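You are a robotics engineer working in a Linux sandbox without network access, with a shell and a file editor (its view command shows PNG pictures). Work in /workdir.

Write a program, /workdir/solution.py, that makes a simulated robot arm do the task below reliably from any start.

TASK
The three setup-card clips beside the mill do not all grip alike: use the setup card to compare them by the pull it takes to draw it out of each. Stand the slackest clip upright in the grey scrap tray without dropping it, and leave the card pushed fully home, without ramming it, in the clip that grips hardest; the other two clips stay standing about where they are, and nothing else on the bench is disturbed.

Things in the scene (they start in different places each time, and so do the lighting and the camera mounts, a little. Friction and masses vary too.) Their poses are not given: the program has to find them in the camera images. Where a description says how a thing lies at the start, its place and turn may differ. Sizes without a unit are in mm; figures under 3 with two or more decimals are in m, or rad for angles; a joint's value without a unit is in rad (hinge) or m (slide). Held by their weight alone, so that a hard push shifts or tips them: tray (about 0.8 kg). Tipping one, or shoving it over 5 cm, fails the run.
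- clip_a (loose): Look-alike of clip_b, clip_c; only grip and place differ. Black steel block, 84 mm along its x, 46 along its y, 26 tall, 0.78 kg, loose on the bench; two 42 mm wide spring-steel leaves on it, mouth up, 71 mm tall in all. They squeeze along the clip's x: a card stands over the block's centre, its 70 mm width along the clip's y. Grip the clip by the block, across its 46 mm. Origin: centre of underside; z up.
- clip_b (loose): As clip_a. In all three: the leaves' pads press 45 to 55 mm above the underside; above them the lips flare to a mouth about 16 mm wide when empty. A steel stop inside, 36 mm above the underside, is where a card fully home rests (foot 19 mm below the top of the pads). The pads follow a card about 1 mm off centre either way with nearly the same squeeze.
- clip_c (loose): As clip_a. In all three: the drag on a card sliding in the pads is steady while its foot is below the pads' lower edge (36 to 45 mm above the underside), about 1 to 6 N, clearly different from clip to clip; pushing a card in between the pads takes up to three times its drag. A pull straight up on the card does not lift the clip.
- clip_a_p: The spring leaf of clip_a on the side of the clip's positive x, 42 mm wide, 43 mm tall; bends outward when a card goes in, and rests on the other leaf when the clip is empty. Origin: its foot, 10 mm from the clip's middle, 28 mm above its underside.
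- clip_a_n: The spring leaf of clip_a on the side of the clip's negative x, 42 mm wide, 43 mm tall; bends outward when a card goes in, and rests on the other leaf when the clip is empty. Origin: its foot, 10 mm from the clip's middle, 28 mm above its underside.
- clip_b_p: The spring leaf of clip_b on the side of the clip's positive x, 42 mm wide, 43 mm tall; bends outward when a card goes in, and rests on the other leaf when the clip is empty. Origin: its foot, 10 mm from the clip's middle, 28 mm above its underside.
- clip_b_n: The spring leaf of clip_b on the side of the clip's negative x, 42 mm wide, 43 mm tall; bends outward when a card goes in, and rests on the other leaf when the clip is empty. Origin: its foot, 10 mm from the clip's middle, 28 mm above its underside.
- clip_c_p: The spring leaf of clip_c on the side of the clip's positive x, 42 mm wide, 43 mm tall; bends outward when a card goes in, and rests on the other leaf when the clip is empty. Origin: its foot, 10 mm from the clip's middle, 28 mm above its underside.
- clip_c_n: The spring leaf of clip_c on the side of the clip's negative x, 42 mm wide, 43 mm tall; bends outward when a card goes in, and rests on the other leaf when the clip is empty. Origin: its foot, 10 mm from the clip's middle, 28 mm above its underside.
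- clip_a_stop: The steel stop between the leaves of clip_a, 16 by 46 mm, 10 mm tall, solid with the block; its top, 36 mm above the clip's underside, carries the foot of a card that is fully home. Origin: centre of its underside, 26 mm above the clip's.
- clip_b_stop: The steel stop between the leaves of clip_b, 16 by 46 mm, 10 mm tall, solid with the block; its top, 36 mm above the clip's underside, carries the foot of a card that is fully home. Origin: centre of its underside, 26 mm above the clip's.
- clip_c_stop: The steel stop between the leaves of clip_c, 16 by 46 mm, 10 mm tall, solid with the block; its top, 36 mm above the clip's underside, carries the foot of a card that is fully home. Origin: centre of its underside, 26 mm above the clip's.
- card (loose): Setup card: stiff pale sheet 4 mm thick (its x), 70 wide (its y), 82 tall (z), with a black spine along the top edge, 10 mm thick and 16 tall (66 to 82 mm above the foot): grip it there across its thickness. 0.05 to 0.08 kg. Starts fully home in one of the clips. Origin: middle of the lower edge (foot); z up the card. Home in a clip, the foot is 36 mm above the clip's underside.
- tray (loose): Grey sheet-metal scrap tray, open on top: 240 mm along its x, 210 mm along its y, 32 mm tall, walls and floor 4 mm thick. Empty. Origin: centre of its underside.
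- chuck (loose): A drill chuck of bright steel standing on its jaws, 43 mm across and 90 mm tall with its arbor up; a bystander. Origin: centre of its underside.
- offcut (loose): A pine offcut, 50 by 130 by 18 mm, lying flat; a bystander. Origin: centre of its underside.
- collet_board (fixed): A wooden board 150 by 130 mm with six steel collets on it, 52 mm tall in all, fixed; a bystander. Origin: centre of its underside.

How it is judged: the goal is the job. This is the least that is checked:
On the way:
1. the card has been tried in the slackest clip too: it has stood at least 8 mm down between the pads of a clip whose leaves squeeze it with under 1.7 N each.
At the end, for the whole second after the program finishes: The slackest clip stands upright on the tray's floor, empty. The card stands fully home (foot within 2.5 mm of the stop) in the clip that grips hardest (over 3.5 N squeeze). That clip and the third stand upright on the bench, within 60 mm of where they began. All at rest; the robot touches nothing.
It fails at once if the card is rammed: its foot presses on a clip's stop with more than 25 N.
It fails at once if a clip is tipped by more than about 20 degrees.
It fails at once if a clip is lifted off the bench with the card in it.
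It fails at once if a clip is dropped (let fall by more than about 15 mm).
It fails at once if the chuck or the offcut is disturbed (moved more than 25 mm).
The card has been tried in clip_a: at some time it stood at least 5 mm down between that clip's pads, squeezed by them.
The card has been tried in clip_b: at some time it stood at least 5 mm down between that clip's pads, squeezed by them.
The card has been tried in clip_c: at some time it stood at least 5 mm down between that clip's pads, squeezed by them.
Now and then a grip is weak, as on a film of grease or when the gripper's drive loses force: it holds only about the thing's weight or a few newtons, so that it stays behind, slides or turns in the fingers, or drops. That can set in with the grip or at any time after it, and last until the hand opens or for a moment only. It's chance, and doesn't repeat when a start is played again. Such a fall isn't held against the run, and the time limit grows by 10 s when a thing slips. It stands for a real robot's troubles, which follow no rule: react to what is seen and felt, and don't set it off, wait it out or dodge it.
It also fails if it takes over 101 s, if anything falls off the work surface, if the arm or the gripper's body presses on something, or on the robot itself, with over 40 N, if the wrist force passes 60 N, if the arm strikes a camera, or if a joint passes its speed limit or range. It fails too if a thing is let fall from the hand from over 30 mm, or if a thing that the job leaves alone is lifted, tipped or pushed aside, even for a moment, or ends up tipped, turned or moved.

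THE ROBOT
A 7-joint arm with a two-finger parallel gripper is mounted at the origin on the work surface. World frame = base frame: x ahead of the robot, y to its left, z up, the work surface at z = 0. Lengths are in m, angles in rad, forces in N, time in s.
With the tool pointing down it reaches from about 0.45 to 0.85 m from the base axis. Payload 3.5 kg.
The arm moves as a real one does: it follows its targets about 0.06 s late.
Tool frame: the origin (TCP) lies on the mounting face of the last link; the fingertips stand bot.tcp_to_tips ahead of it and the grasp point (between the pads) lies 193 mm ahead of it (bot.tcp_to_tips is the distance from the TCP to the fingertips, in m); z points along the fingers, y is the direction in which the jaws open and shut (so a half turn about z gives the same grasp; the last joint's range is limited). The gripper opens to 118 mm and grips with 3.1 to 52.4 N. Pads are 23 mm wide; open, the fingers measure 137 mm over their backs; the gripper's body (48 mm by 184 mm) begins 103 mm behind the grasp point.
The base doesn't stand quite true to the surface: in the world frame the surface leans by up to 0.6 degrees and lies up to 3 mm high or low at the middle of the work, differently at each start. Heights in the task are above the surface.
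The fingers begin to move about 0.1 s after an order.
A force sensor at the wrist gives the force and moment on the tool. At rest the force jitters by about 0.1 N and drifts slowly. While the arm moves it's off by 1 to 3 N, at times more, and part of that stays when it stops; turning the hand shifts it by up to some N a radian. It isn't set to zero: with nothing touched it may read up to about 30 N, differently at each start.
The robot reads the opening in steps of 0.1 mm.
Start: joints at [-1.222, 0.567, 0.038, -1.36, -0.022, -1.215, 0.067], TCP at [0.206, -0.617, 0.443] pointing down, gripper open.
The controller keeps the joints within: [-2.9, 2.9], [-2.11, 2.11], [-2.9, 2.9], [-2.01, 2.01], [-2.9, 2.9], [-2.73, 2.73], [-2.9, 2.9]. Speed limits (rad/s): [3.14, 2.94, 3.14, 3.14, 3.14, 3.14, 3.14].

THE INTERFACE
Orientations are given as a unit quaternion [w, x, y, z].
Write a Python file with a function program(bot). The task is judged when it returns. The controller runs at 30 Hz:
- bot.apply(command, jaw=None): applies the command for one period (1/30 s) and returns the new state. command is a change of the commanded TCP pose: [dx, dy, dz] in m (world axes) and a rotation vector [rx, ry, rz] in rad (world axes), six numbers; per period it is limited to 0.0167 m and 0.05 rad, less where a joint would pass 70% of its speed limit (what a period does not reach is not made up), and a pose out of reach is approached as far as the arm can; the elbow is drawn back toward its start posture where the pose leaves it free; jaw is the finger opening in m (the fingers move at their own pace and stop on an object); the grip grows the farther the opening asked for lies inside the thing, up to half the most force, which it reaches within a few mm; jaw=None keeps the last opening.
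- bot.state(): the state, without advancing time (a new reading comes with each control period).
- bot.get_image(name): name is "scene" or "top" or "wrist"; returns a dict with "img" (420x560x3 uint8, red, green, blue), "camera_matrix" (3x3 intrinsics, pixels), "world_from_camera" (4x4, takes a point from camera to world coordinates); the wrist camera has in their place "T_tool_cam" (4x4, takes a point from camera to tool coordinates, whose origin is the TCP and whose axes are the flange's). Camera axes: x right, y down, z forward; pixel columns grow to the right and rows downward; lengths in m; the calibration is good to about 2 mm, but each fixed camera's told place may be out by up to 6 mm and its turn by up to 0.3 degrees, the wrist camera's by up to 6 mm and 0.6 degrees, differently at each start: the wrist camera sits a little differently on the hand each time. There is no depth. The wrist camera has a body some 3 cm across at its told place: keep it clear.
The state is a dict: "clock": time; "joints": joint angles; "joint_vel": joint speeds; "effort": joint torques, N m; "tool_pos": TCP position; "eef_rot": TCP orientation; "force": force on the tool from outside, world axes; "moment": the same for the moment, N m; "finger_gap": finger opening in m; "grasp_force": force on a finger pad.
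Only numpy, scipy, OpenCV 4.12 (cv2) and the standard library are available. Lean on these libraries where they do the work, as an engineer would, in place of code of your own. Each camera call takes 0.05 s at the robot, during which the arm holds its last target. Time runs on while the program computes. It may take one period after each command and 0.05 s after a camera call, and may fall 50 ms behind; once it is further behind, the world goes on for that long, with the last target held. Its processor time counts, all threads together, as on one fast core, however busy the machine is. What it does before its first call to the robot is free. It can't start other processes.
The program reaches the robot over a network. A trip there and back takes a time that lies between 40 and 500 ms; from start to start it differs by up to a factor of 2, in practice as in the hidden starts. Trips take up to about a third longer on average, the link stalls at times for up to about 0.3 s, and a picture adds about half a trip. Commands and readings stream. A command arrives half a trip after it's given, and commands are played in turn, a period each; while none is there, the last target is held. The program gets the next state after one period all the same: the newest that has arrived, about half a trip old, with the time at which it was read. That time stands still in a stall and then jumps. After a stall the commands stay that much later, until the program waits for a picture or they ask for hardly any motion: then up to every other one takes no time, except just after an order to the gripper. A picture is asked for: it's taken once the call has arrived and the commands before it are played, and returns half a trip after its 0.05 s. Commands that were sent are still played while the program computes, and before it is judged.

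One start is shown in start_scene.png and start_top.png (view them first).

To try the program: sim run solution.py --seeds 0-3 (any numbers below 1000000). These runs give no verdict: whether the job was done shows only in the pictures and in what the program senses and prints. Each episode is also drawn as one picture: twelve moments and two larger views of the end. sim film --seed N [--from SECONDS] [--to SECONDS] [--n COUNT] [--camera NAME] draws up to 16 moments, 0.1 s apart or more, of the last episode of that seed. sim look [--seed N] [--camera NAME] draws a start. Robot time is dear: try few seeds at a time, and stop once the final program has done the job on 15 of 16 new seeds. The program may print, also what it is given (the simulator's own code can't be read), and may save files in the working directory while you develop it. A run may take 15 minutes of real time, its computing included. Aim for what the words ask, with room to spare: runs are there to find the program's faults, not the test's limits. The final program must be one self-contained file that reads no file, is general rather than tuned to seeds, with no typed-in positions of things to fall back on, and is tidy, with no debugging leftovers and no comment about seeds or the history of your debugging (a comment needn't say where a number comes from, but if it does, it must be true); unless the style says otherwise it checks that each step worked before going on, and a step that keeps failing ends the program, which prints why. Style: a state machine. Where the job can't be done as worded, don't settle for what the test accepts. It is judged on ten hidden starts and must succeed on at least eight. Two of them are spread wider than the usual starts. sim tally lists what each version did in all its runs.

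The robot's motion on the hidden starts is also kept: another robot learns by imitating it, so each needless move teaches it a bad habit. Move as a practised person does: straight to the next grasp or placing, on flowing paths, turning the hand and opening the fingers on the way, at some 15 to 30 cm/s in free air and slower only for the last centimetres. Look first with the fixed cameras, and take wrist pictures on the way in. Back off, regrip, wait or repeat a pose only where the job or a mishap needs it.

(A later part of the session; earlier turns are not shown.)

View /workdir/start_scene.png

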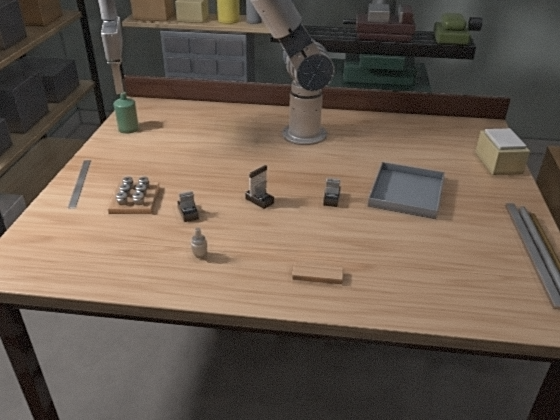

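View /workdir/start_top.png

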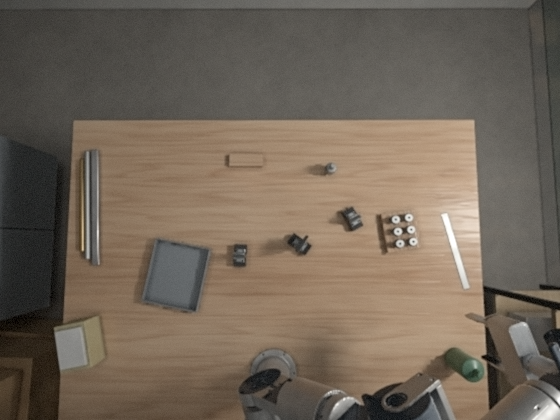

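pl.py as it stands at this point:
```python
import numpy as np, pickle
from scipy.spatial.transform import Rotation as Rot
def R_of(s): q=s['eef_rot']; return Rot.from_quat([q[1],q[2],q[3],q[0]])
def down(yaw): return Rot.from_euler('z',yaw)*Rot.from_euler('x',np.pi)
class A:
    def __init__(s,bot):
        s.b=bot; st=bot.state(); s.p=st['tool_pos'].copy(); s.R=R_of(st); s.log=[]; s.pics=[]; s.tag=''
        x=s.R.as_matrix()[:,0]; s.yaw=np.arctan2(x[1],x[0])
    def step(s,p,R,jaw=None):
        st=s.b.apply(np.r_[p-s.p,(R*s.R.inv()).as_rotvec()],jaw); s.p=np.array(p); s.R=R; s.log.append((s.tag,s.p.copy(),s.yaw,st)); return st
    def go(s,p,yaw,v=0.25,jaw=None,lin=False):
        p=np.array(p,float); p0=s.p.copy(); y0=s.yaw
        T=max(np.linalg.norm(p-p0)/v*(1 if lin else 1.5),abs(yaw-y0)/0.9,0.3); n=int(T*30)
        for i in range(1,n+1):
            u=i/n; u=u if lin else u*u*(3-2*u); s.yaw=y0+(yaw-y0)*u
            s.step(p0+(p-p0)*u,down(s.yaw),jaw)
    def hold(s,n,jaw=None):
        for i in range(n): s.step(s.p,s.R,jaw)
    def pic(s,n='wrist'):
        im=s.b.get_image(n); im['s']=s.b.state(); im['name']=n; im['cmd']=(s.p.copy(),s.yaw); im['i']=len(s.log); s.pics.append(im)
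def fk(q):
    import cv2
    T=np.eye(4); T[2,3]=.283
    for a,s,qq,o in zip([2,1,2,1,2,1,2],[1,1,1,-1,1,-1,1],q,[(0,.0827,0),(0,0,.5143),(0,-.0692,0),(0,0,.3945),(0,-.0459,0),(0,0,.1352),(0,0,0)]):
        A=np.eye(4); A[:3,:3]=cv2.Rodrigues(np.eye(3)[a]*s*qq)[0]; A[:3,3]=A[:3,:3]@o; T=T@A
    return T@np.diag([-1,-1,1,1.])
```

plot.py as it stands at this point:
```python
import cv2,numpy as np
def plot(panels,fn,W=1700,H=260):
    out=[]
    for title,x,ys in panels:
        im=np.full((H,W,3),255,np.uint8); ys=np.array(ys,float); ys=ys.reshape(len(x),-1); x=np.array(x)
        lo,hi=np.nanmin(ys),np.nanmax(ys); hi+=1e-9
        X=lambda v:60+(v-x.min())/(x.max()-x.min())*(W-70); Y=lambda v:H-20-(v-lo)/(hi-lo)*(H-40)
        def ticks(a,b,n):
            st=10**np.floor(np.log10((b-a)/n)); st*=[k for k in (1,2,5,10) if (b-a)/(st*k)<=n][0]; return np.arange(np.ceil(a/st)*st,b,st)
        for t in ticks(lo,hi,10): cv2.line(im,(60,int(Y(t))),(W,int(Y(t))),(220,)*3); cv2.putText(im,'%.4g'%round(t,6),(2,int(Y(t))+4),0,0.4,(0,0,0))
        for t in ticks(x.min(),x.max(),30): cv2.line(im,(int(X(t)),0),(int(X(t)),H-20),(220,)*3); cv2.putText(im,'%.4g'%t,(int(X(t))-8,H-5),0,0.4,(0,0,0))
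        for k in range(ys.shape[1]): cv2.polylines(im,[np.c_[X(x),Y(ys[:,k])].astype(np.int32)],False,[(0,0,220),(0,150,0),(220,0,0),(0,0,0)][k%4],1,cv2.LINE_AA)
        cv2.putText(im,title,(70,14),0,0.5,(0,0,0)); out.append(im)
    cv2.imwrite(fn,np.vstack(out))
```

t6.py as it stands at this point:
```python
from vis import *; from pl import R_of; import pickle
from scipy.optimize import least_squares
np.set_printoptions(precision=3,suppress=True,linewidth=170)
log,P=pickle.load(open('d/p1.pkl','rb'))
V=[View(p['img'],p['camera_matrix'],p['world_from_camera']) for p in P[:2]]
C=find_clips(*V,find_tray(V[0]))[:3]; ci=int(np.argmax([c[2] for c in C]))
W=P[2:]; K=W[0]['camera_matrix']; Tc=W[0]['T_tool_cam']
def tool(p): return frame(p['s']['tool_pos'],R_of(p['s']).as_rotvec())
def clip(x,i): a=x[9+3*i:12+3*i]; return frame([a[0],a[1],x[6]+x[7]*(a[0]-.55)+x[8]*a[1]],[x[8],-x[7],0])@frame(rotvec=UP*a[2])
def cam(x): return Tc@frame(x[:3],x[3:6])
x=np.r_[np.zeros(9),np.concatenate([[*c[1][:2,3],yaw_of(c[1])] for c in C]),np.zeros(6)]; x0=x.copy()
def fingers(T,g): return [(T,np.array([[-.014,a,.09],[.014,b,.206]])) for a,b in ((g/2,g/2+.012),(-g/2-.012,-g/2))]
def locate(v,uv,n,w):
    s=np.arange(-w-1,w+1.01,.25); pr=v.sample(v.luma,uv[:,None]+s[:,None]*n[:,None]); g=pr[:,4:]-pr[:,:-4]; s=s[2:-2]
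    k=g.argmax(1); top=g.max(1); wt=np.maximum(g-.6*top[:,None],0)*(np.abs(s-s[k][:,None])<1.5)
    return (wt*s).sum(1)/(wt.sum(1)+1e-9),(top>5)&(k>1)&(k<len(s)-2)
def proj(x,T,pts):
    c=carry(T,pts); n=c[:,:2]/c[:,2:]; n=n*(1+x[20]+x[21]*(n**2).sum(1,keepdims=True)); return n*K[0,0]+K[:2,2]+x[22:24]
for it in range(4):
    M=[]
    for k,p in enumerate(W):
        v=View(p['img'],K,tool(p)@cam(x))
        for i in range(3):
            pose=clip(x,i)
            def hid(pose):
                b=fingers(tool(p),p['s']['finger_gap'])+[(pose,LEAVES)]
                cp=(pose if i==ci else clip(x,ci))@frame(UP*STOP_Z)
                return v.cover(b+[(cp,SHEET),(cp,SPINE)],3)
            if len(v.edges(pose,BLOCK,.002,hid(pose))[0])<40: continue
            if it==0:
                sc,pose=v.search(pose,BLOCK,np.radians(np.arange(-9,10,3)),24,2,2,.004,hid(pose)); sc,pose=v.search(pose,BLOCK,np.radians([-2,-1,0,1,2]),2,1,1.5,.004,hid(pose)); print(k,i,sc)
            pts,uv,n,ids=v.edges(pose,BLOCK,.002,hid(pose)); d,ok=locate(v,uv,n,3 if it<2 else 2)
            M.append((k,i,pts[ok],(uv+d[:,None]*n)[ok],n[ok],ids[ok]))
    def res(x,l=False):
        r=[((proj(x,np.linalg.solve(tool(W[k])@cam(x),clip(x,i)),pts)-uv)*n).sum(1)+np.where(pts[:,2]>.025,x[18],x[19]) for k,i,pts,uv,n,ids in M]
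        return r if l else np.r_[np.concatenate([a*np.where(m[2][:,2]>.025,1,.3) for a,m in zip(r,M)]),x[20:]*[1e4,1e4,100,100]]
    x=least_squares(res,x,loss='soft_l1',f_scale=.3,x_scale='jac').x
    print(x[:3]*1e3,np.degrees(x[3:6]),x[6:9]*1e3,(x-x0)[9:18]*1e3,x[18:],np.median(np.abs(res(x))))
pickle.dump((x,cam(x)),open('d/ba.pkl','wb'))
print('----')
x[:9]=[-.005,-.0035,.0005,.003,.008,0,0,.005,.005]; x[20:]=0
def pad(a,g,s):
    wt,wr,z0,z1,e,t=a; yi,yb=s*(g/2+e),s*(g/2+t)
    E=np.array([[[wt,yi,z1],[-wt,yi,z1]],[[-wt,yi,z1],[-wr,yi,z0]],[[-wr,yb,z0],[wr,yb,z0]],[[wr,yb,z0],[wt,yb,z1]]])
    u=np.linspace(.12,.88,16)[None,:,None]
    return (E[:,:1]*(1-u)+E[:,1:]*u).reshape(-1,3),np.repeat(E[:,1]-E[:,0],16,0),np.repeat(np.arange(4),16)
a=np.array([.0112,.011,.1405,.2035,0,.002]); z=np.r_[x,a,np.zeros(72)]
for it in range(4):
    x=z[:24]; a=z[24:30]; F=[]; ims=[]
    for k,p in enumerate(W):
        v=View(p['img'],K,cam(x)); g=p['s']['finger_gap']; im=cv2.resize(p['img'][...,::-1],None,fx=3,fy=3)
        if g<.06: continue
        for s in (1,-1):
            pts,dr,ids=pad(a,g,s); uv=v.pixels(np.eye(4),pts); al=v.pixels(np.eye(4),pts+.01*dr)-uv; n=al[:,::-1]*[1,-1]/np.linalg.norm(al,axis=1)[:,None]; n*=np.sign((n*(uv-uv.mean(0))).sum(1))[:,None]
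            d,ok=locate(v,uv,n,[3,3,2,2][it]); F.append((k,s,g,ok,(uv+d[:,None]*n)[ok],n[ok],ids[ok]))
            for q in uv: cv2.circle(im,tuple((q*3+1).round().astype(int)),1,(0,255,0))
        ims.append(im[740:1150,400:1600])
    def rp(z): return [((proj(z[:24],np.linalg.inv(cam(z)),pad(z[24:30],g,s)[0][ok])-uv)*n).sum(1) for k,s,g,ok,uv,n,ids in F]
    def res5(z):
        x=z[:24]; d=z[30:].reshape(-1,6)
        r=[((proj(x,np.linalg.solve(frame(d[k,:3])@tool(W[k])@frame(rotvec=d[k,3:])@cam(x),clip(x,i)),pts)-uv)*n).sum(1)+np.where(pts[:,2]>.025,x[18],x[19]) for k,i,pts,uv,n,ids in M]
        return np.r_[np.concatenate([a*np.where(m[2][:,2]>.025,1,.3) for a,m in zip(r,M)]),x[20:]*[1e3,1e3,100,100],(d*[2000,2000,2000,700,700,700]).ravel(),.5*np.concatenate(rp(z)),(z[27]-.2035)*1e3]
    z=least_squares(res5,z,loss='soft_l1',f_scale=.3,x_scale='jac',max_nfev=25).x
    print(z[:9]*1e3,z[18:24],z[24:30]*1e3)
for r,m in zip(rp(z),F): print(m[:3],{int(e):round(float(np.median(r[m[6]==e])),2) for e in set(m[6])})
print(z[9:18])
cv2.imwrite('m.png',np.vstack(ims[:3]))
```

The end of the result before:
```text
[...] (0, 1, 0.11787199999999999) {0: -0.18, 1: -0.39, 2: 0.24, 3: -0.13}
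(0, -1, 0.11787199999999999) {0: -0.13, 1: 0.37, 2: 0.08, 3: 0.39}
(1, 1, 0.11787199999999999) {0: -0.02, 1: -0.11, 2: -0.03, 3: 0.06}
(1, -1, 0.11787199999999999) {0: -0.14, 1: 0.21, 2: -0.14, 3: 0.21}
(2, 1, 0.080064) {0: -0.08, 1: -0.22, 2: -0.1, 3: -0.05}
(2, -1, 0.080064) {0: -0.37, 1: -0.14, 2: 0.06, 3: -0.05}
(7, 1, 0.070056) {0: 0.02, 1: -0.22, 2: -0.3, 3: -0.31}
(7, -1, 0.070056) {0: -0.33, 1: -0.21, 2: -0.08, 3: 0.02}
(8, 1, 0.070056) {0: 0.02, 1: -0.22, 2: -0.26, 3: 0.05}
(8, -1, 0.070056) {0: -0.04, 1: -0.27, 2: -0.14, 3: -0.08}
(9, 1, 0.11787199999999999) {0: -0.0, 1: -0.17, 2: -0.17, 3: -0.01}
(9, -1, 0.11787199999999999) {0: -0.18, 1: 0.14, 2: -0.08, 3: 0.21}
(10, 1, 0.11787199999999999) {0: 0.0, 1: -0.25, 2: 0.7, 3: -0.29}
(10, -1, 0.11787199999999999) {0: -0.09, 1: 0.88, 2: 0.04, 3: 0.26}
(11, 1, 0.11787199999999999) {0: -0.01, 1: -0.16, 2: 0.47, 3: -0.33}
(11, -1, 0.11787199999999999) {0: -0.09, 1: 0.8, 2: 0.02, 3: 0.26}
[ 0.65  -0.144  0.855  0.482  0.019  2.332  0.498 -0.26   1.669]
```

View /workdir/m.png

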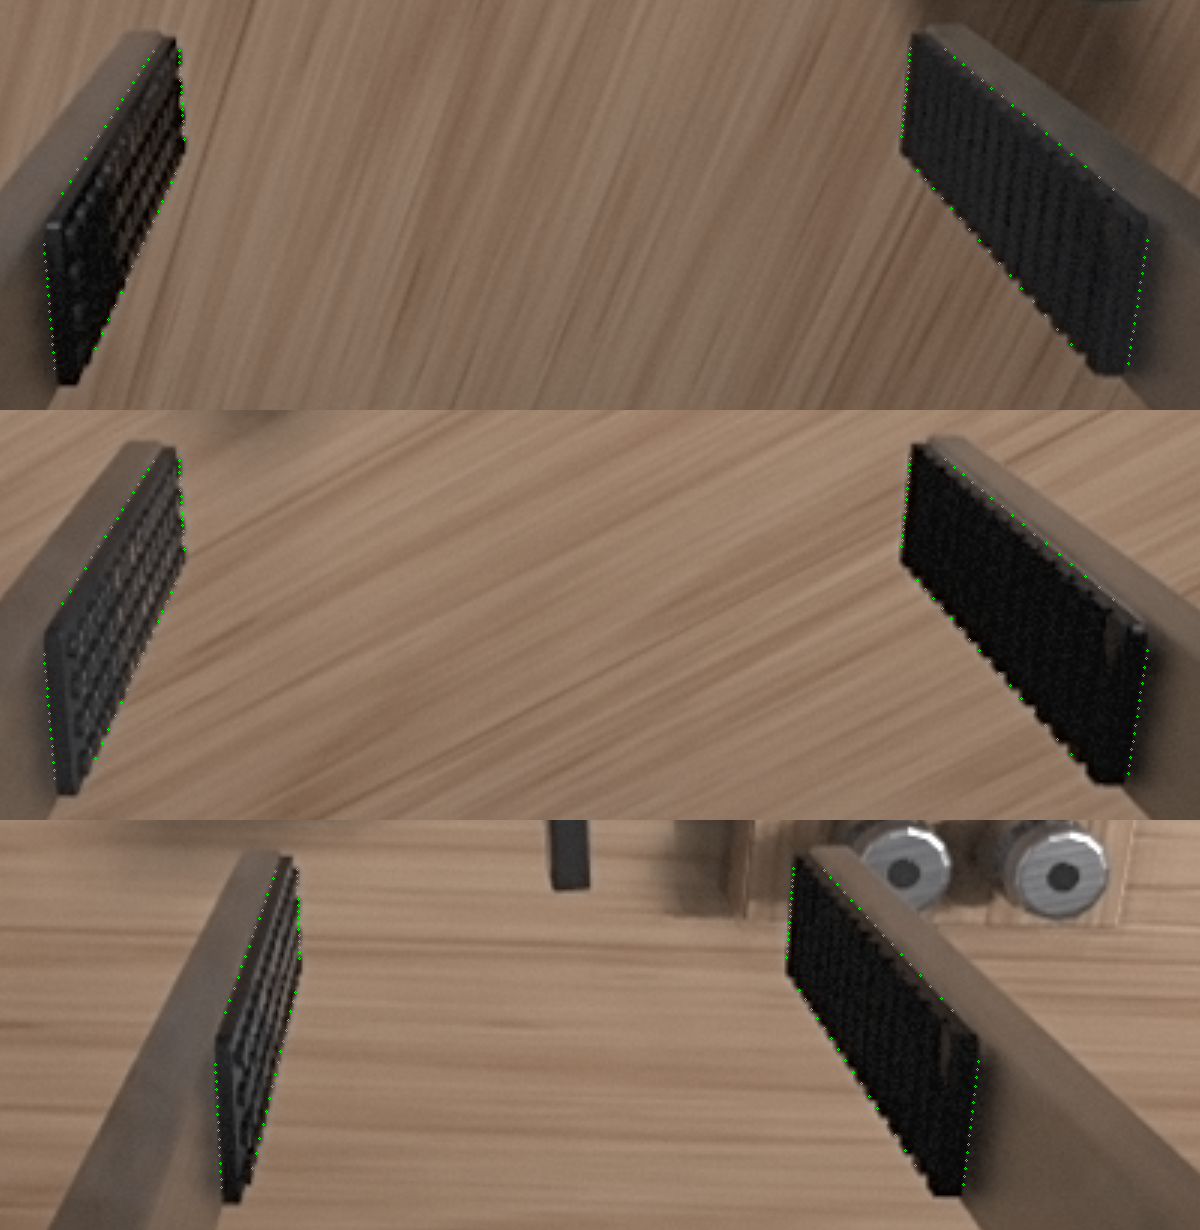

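```bash
cd /workdir; sed -i 's/^print(z\[9:18\])/print(z[6:18].round(5).tolist())/' t6.py; Z=$(python3 t6.py | tail -1); echo $Z; cat pl.py > probe2.py; cat >> probe2.py <<E
Z=np.array($Z)
def program(bot):
    a=A(bot); r=np.radians
    def at(i,h,dx=0):
        x,y,w=Z[3+3*i:6+3*i]; return [x+dx*np.cos(w),y+dx*np.sin(w),Z[0]+Z[1]*(x-.55)+Z[2]*y+h+.267],w-np.pi/2
    def mv(i,h,v,tag,dx=0,lin=True,jaw=None): a.tag=tag; a.go(*at(i,h,dx),v=v,lin=lin,jaw=jaw); a.tag=''
    mv(2,.10,.3,'',lin=False,jaw=.035); a.hold(5); a.pic()
    mv(2,.036,.08,'',lin=False); a.hold(15); a.pic(); a.tag='close'; a.hold(25,0.); a.pic()
    f0=a.b.state()['force'][2]; a.tag='press'
    for k in range(150):
        s=a.step(a.p-[0,0,.00005],a.R)
        if s['force'][2]-f0>9: break
    a.hold(15)
    mv(2,.065,.01,'pull'); mv(2,.085,.05,''); a.hold(5); a.pic()
    mv(2,.039,.02,'in'); a.hold(5); mv(2,.065,.02,'pull'); mv(2,.11,.1,'')
    for i in (0,1):
        mv(i,.11,.25,'',lin=False); mv(i,.085,.1,'',lin=False); a.hold(5); a.pic()
        for dx,v in ((0,.01),(0,.02),(.0025,.015)):
            mv(i,.075,.05,'',dx); mv(i,.039,.02,'in',dx); a.hold(8); mv(i,.065,v,'pull',dx)
        mv(i,.11,.1,'')
    mv(1,.085,.1,'',lin=False); mv(1,.038,.02,'in'); a.hold(10); a.hold(15,.04); a.pic(); mv(1,.12,.2,'')
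    a.go([.47,-.15,.38],r(-20)); a.tag='reach'; a.go([.42,-.135,.38],r(-20),.1); a.go([.42,-.135,.30],r(-20),.1); a.hold(45); a.go([.42,-.135,.22],r(-20),.1); a.hold(45); a.go([.42,-.135,.4],r(-20),.2); a.hold(20)
    pickle.dump((a.log,a.pics),open('d/p2.pkl','wb'))
E
sim run probe2.py --seeds 0
cat > t7.py <<'E'
from pl import *; from plot import *
log,P=pickle.load(open('d/p2.pkl','rb'))
im=[p['img'][...,::-1] for p in P]; im+=[im[0]*0]*(9-len(im))
cv2.imwrite('m2.png',np.vstack([np.hstack(im[3*k:3*k+3]) for k in range(3)]))
S=[l[3] for l in log]; g=lambda k:np.array([s[k] for s in S]); t=g('clock'); Rs=Rot.concatenate([R_of(s) for s in S]); c=np.array([l[1] for l in log])
foot=g('tool_pos')+Rs.apply([0,0,.267]); ft=Rs.inv().apply(g('force')); ft-=ft[0]; et=Rs.inv().apply(foot-c)
for n,(a,b) in enumerate([(4,21),(21,39),(39,58)]):
    k=(t>a)&(t<b)
    plot([('footz',t[k],np.clip(np.c_[foot[k,2],c[k,2]-.267],0,.08)*1e3),('f tool',t[k],ft[k]*[1,1,-1]),('err tool',t[k],np.clip(et[k,:2]*1e3,-5,5))],f'm{n+3}.png',H=330)
k=np.array([l[0]=='reach' for l in log])
plot([('p',t[k],g('tool_pos')[k]-c[k]),('j',t[k],g('joints')[k][:,[2,4]]),('j4',t[k],g('joints')[k][:,3]),('tilt',t[k],np.degrees(Rs.apply([0,0,1])[k,:2]))],'m.png')
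print([(round(s['finger_gap'],4),round(s['grasp_force'],1)) for s,l in zip(S,log) if l[0]=='close'])
E
python3 t7.py
```

View /workdir/m2.png

View /workdir/m3.png

View /workdir/m4.png

View /workdir/m5.png

View /workdir/m.png

```text
[0.00048, 0.00586, 0.00423, 0.64977, -0.14421, 0.85501, 0.48165, 0.01868, 2.33213, 0.49839, -0.26023, 1.66851]
seed 0: ran (65.62 s)
  peaks (forces smoothed over 0.04 s; joint_speed as a share of its limit): {'wrist_N': 6.51, 'joint_speed': 0.42}
seed 0 drawn, picture: /workdir/pics/film_3_0.png
1 run
[(0.035, 0.0), (0.035, 0.0), (0.035, 0.0), (0.035, 0.0), (0.035, 0.0), (0.035, 0.0), (0.035, 0.0), (0.0334, 0.0), (0.0286, 0.0), (0.0224, 0.0), (0.0154, 0.0), (0.0099, 26.2), (0.0099, 26.2), (0.0099, 26.2), (0.0099, 26.2), (0.0099, 26.2), (0.0099, 26.2), (0.0099, 24.8), (0.0099, 24.2), (0.0099, 24.1), (0.0099, 24.1), (0.0099, 24.1), (0.0099, 24.1), (0.0099, 24.1), (0.0099, 24.1)]
```

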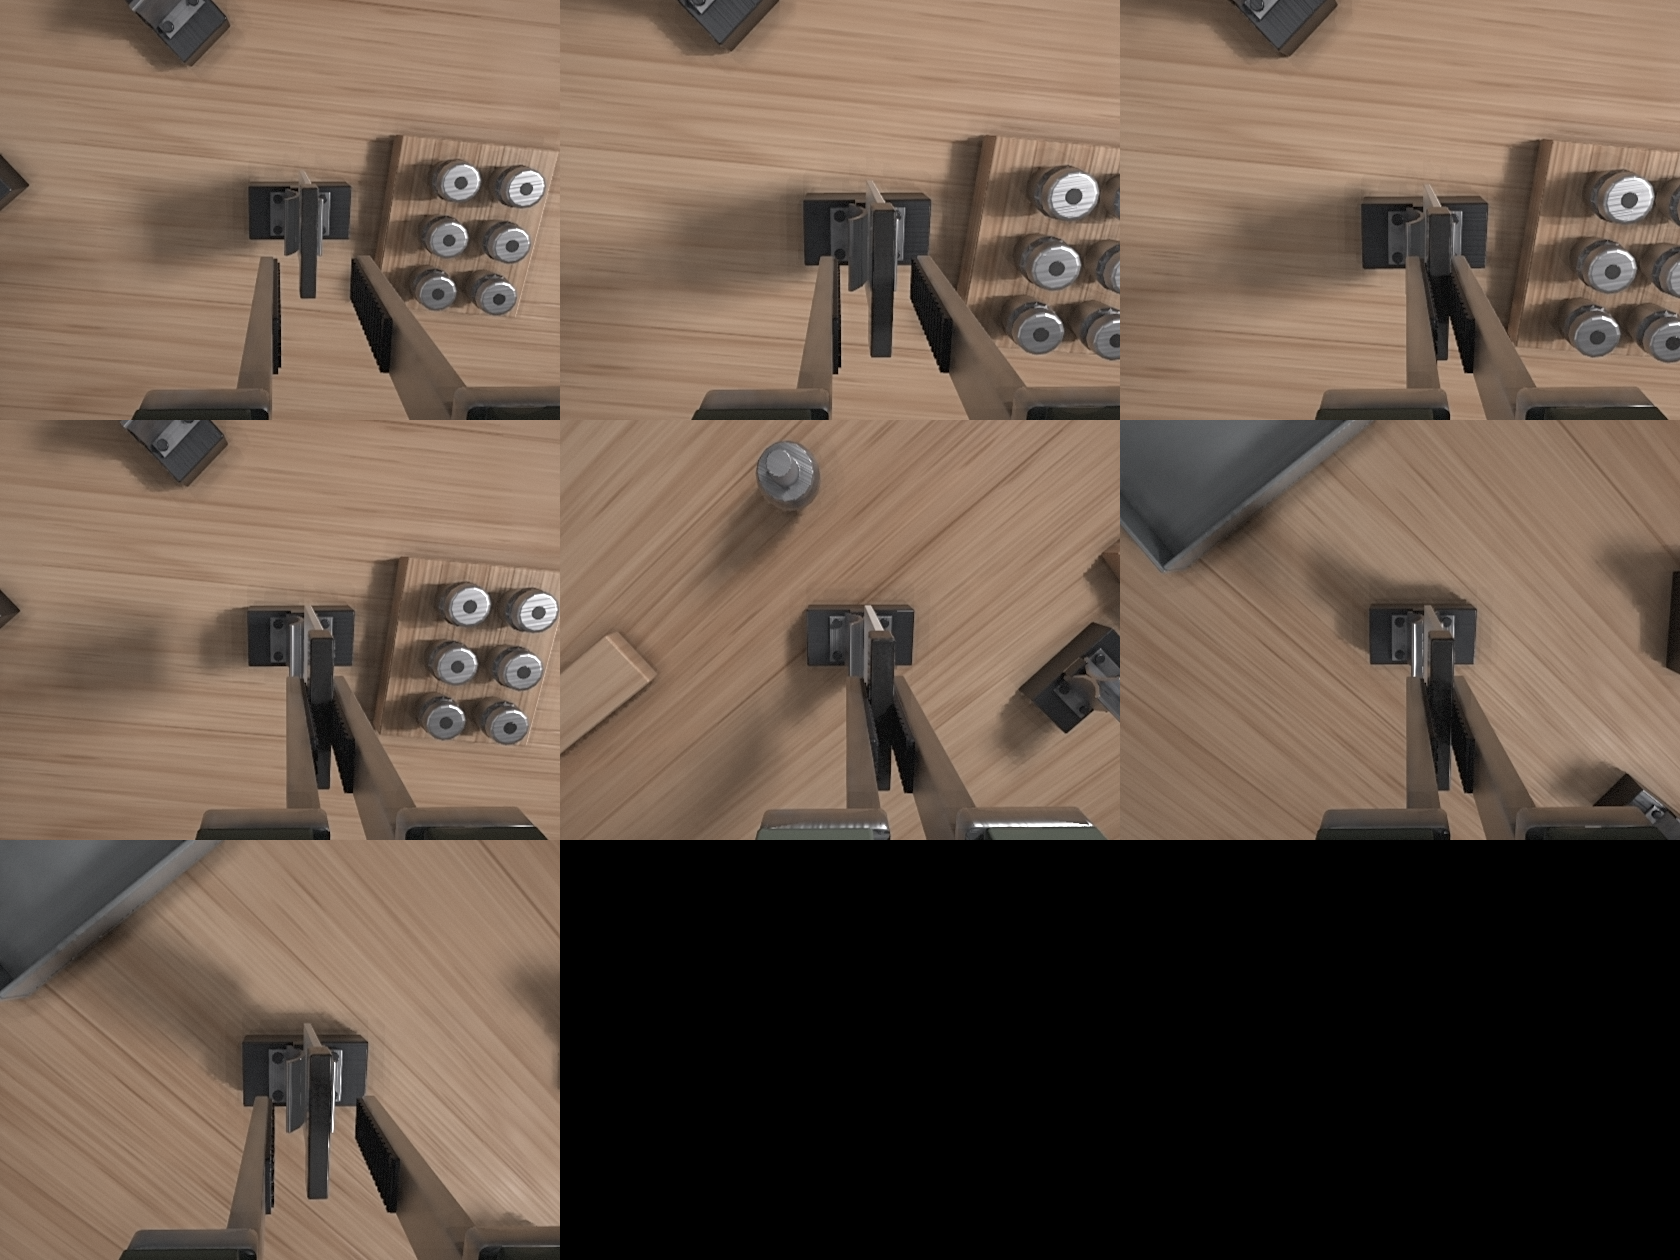

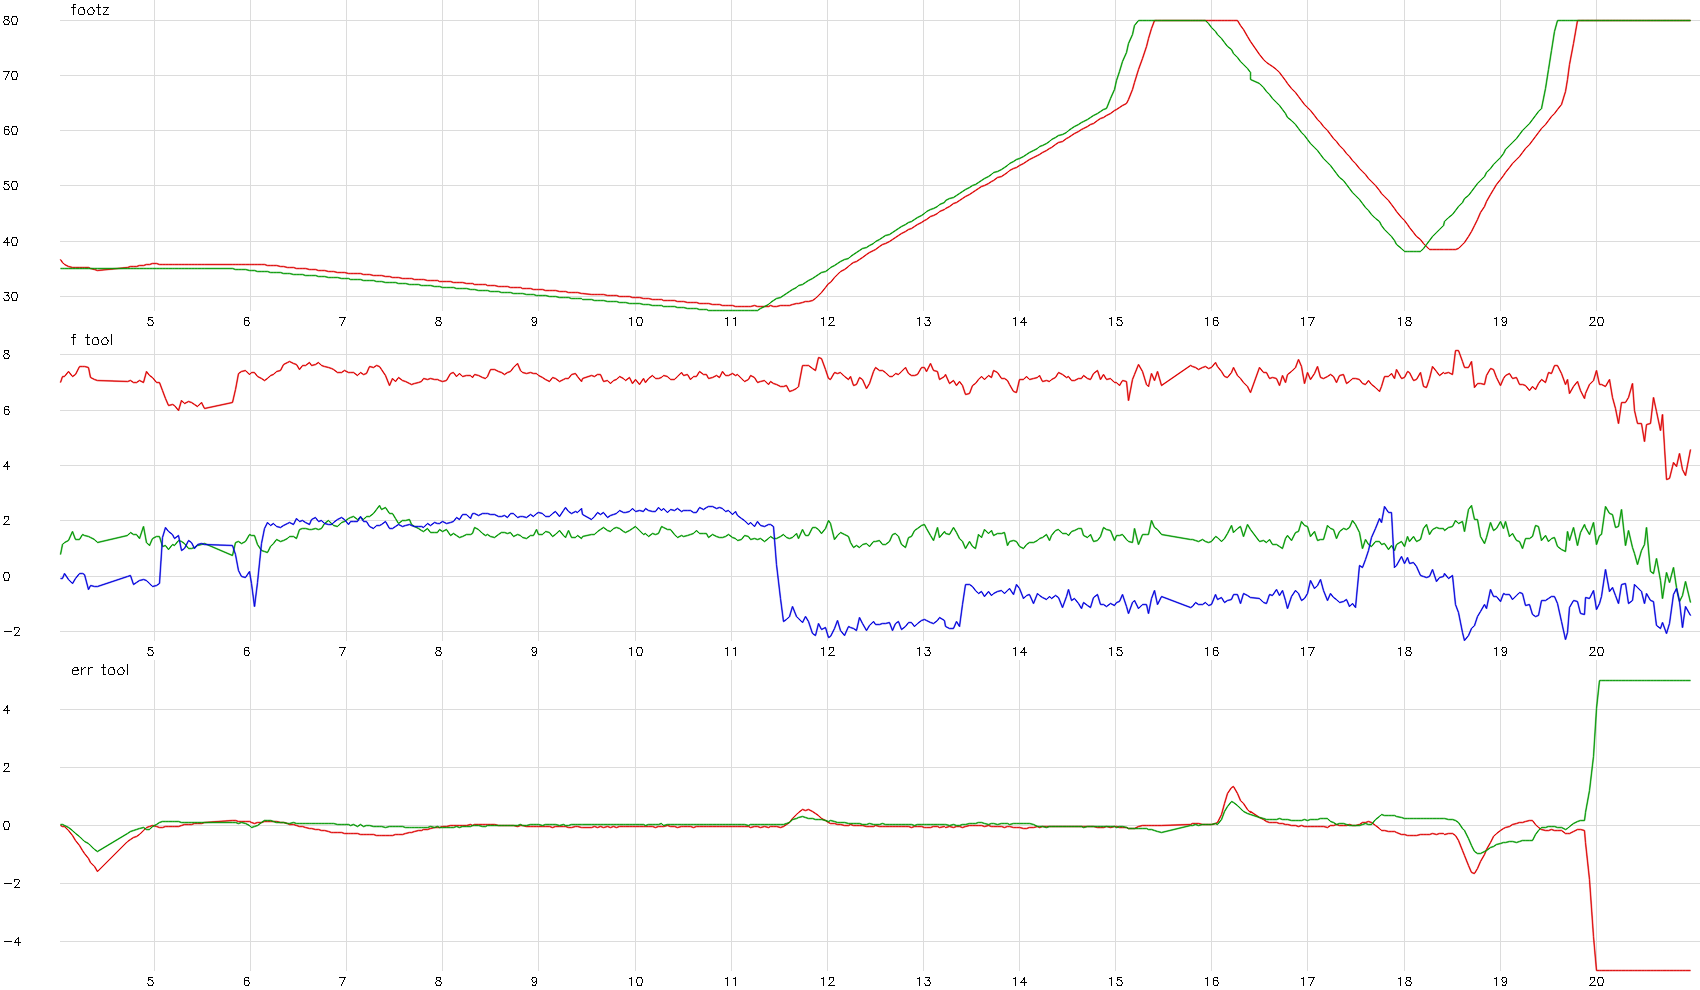

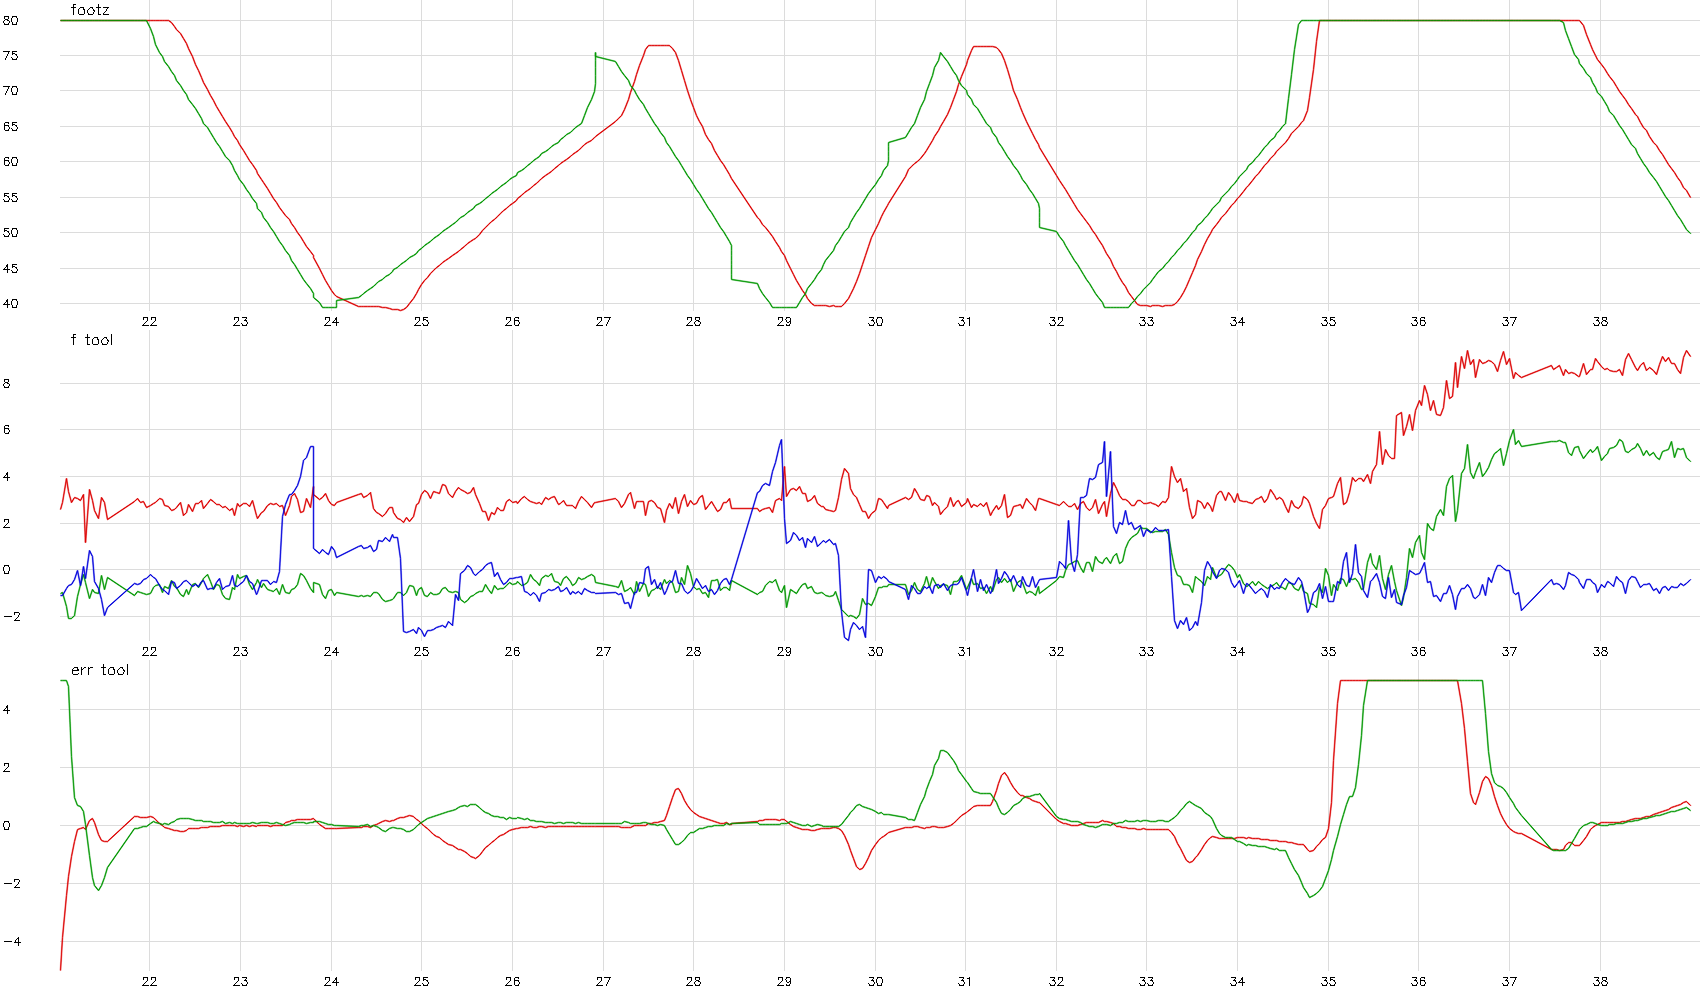

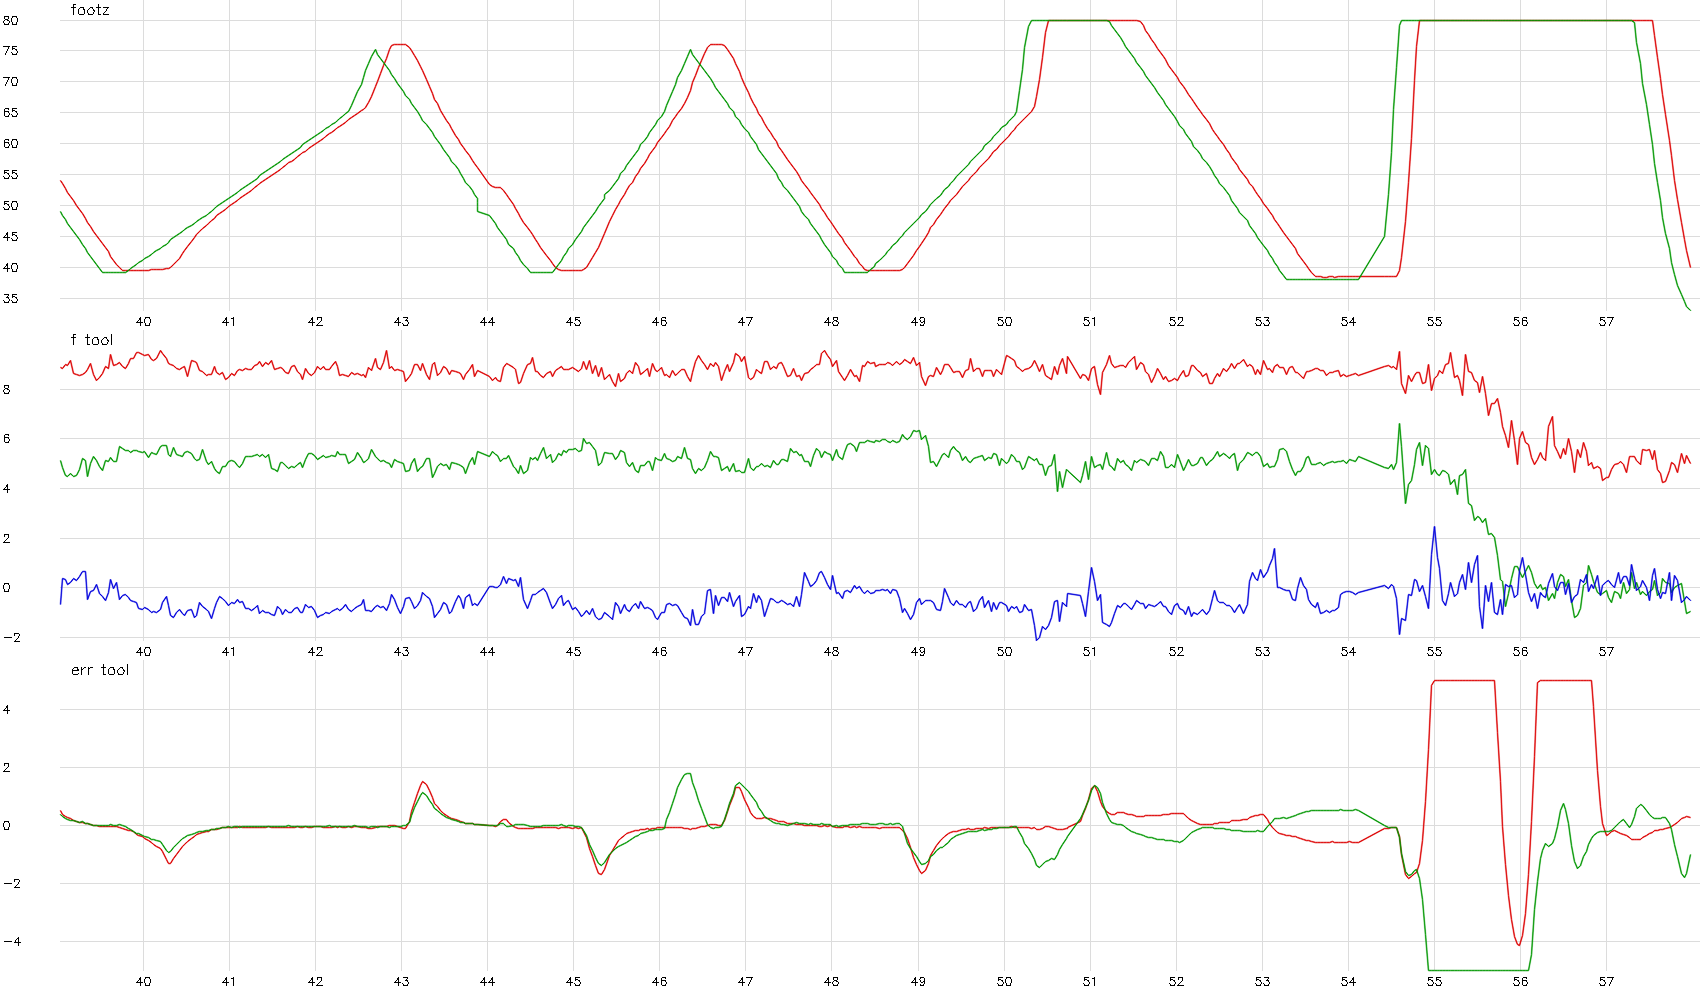

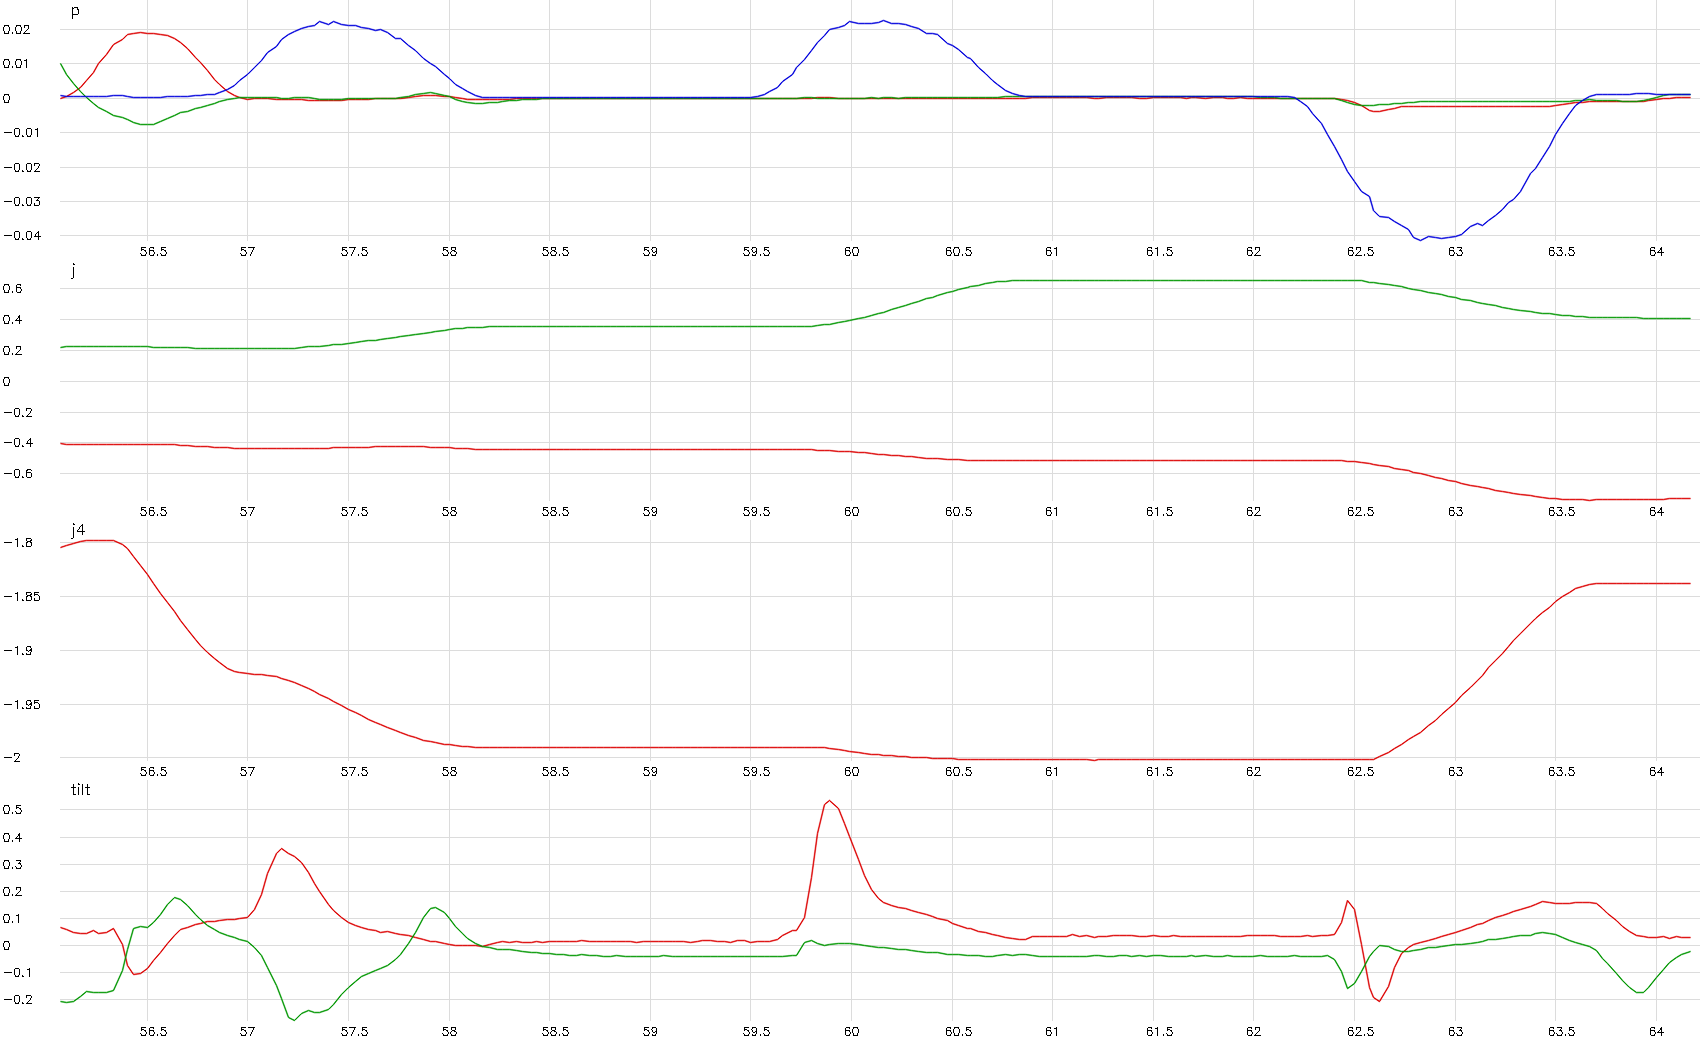

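```bash
cd /workdir; python3 -c "
import cv2,numpy as np,pickle
log,P=pickle.load(open('d/p2.pkl','rb'))
def z(i): return cv2.resize(P[i]['img'][165:385,280:360,::-1],None,fx=4.5,fy=4.5,interpolation=cv2.INTER_CUBIC)
g=lambda a:(255*(a/255.)**0.7).astype(np.uint8)
cv2.imwrite('m.png',g(np.hstack([z(i) for i in (1,2,3,4,5)])))
"
```

View /workdir/m.png

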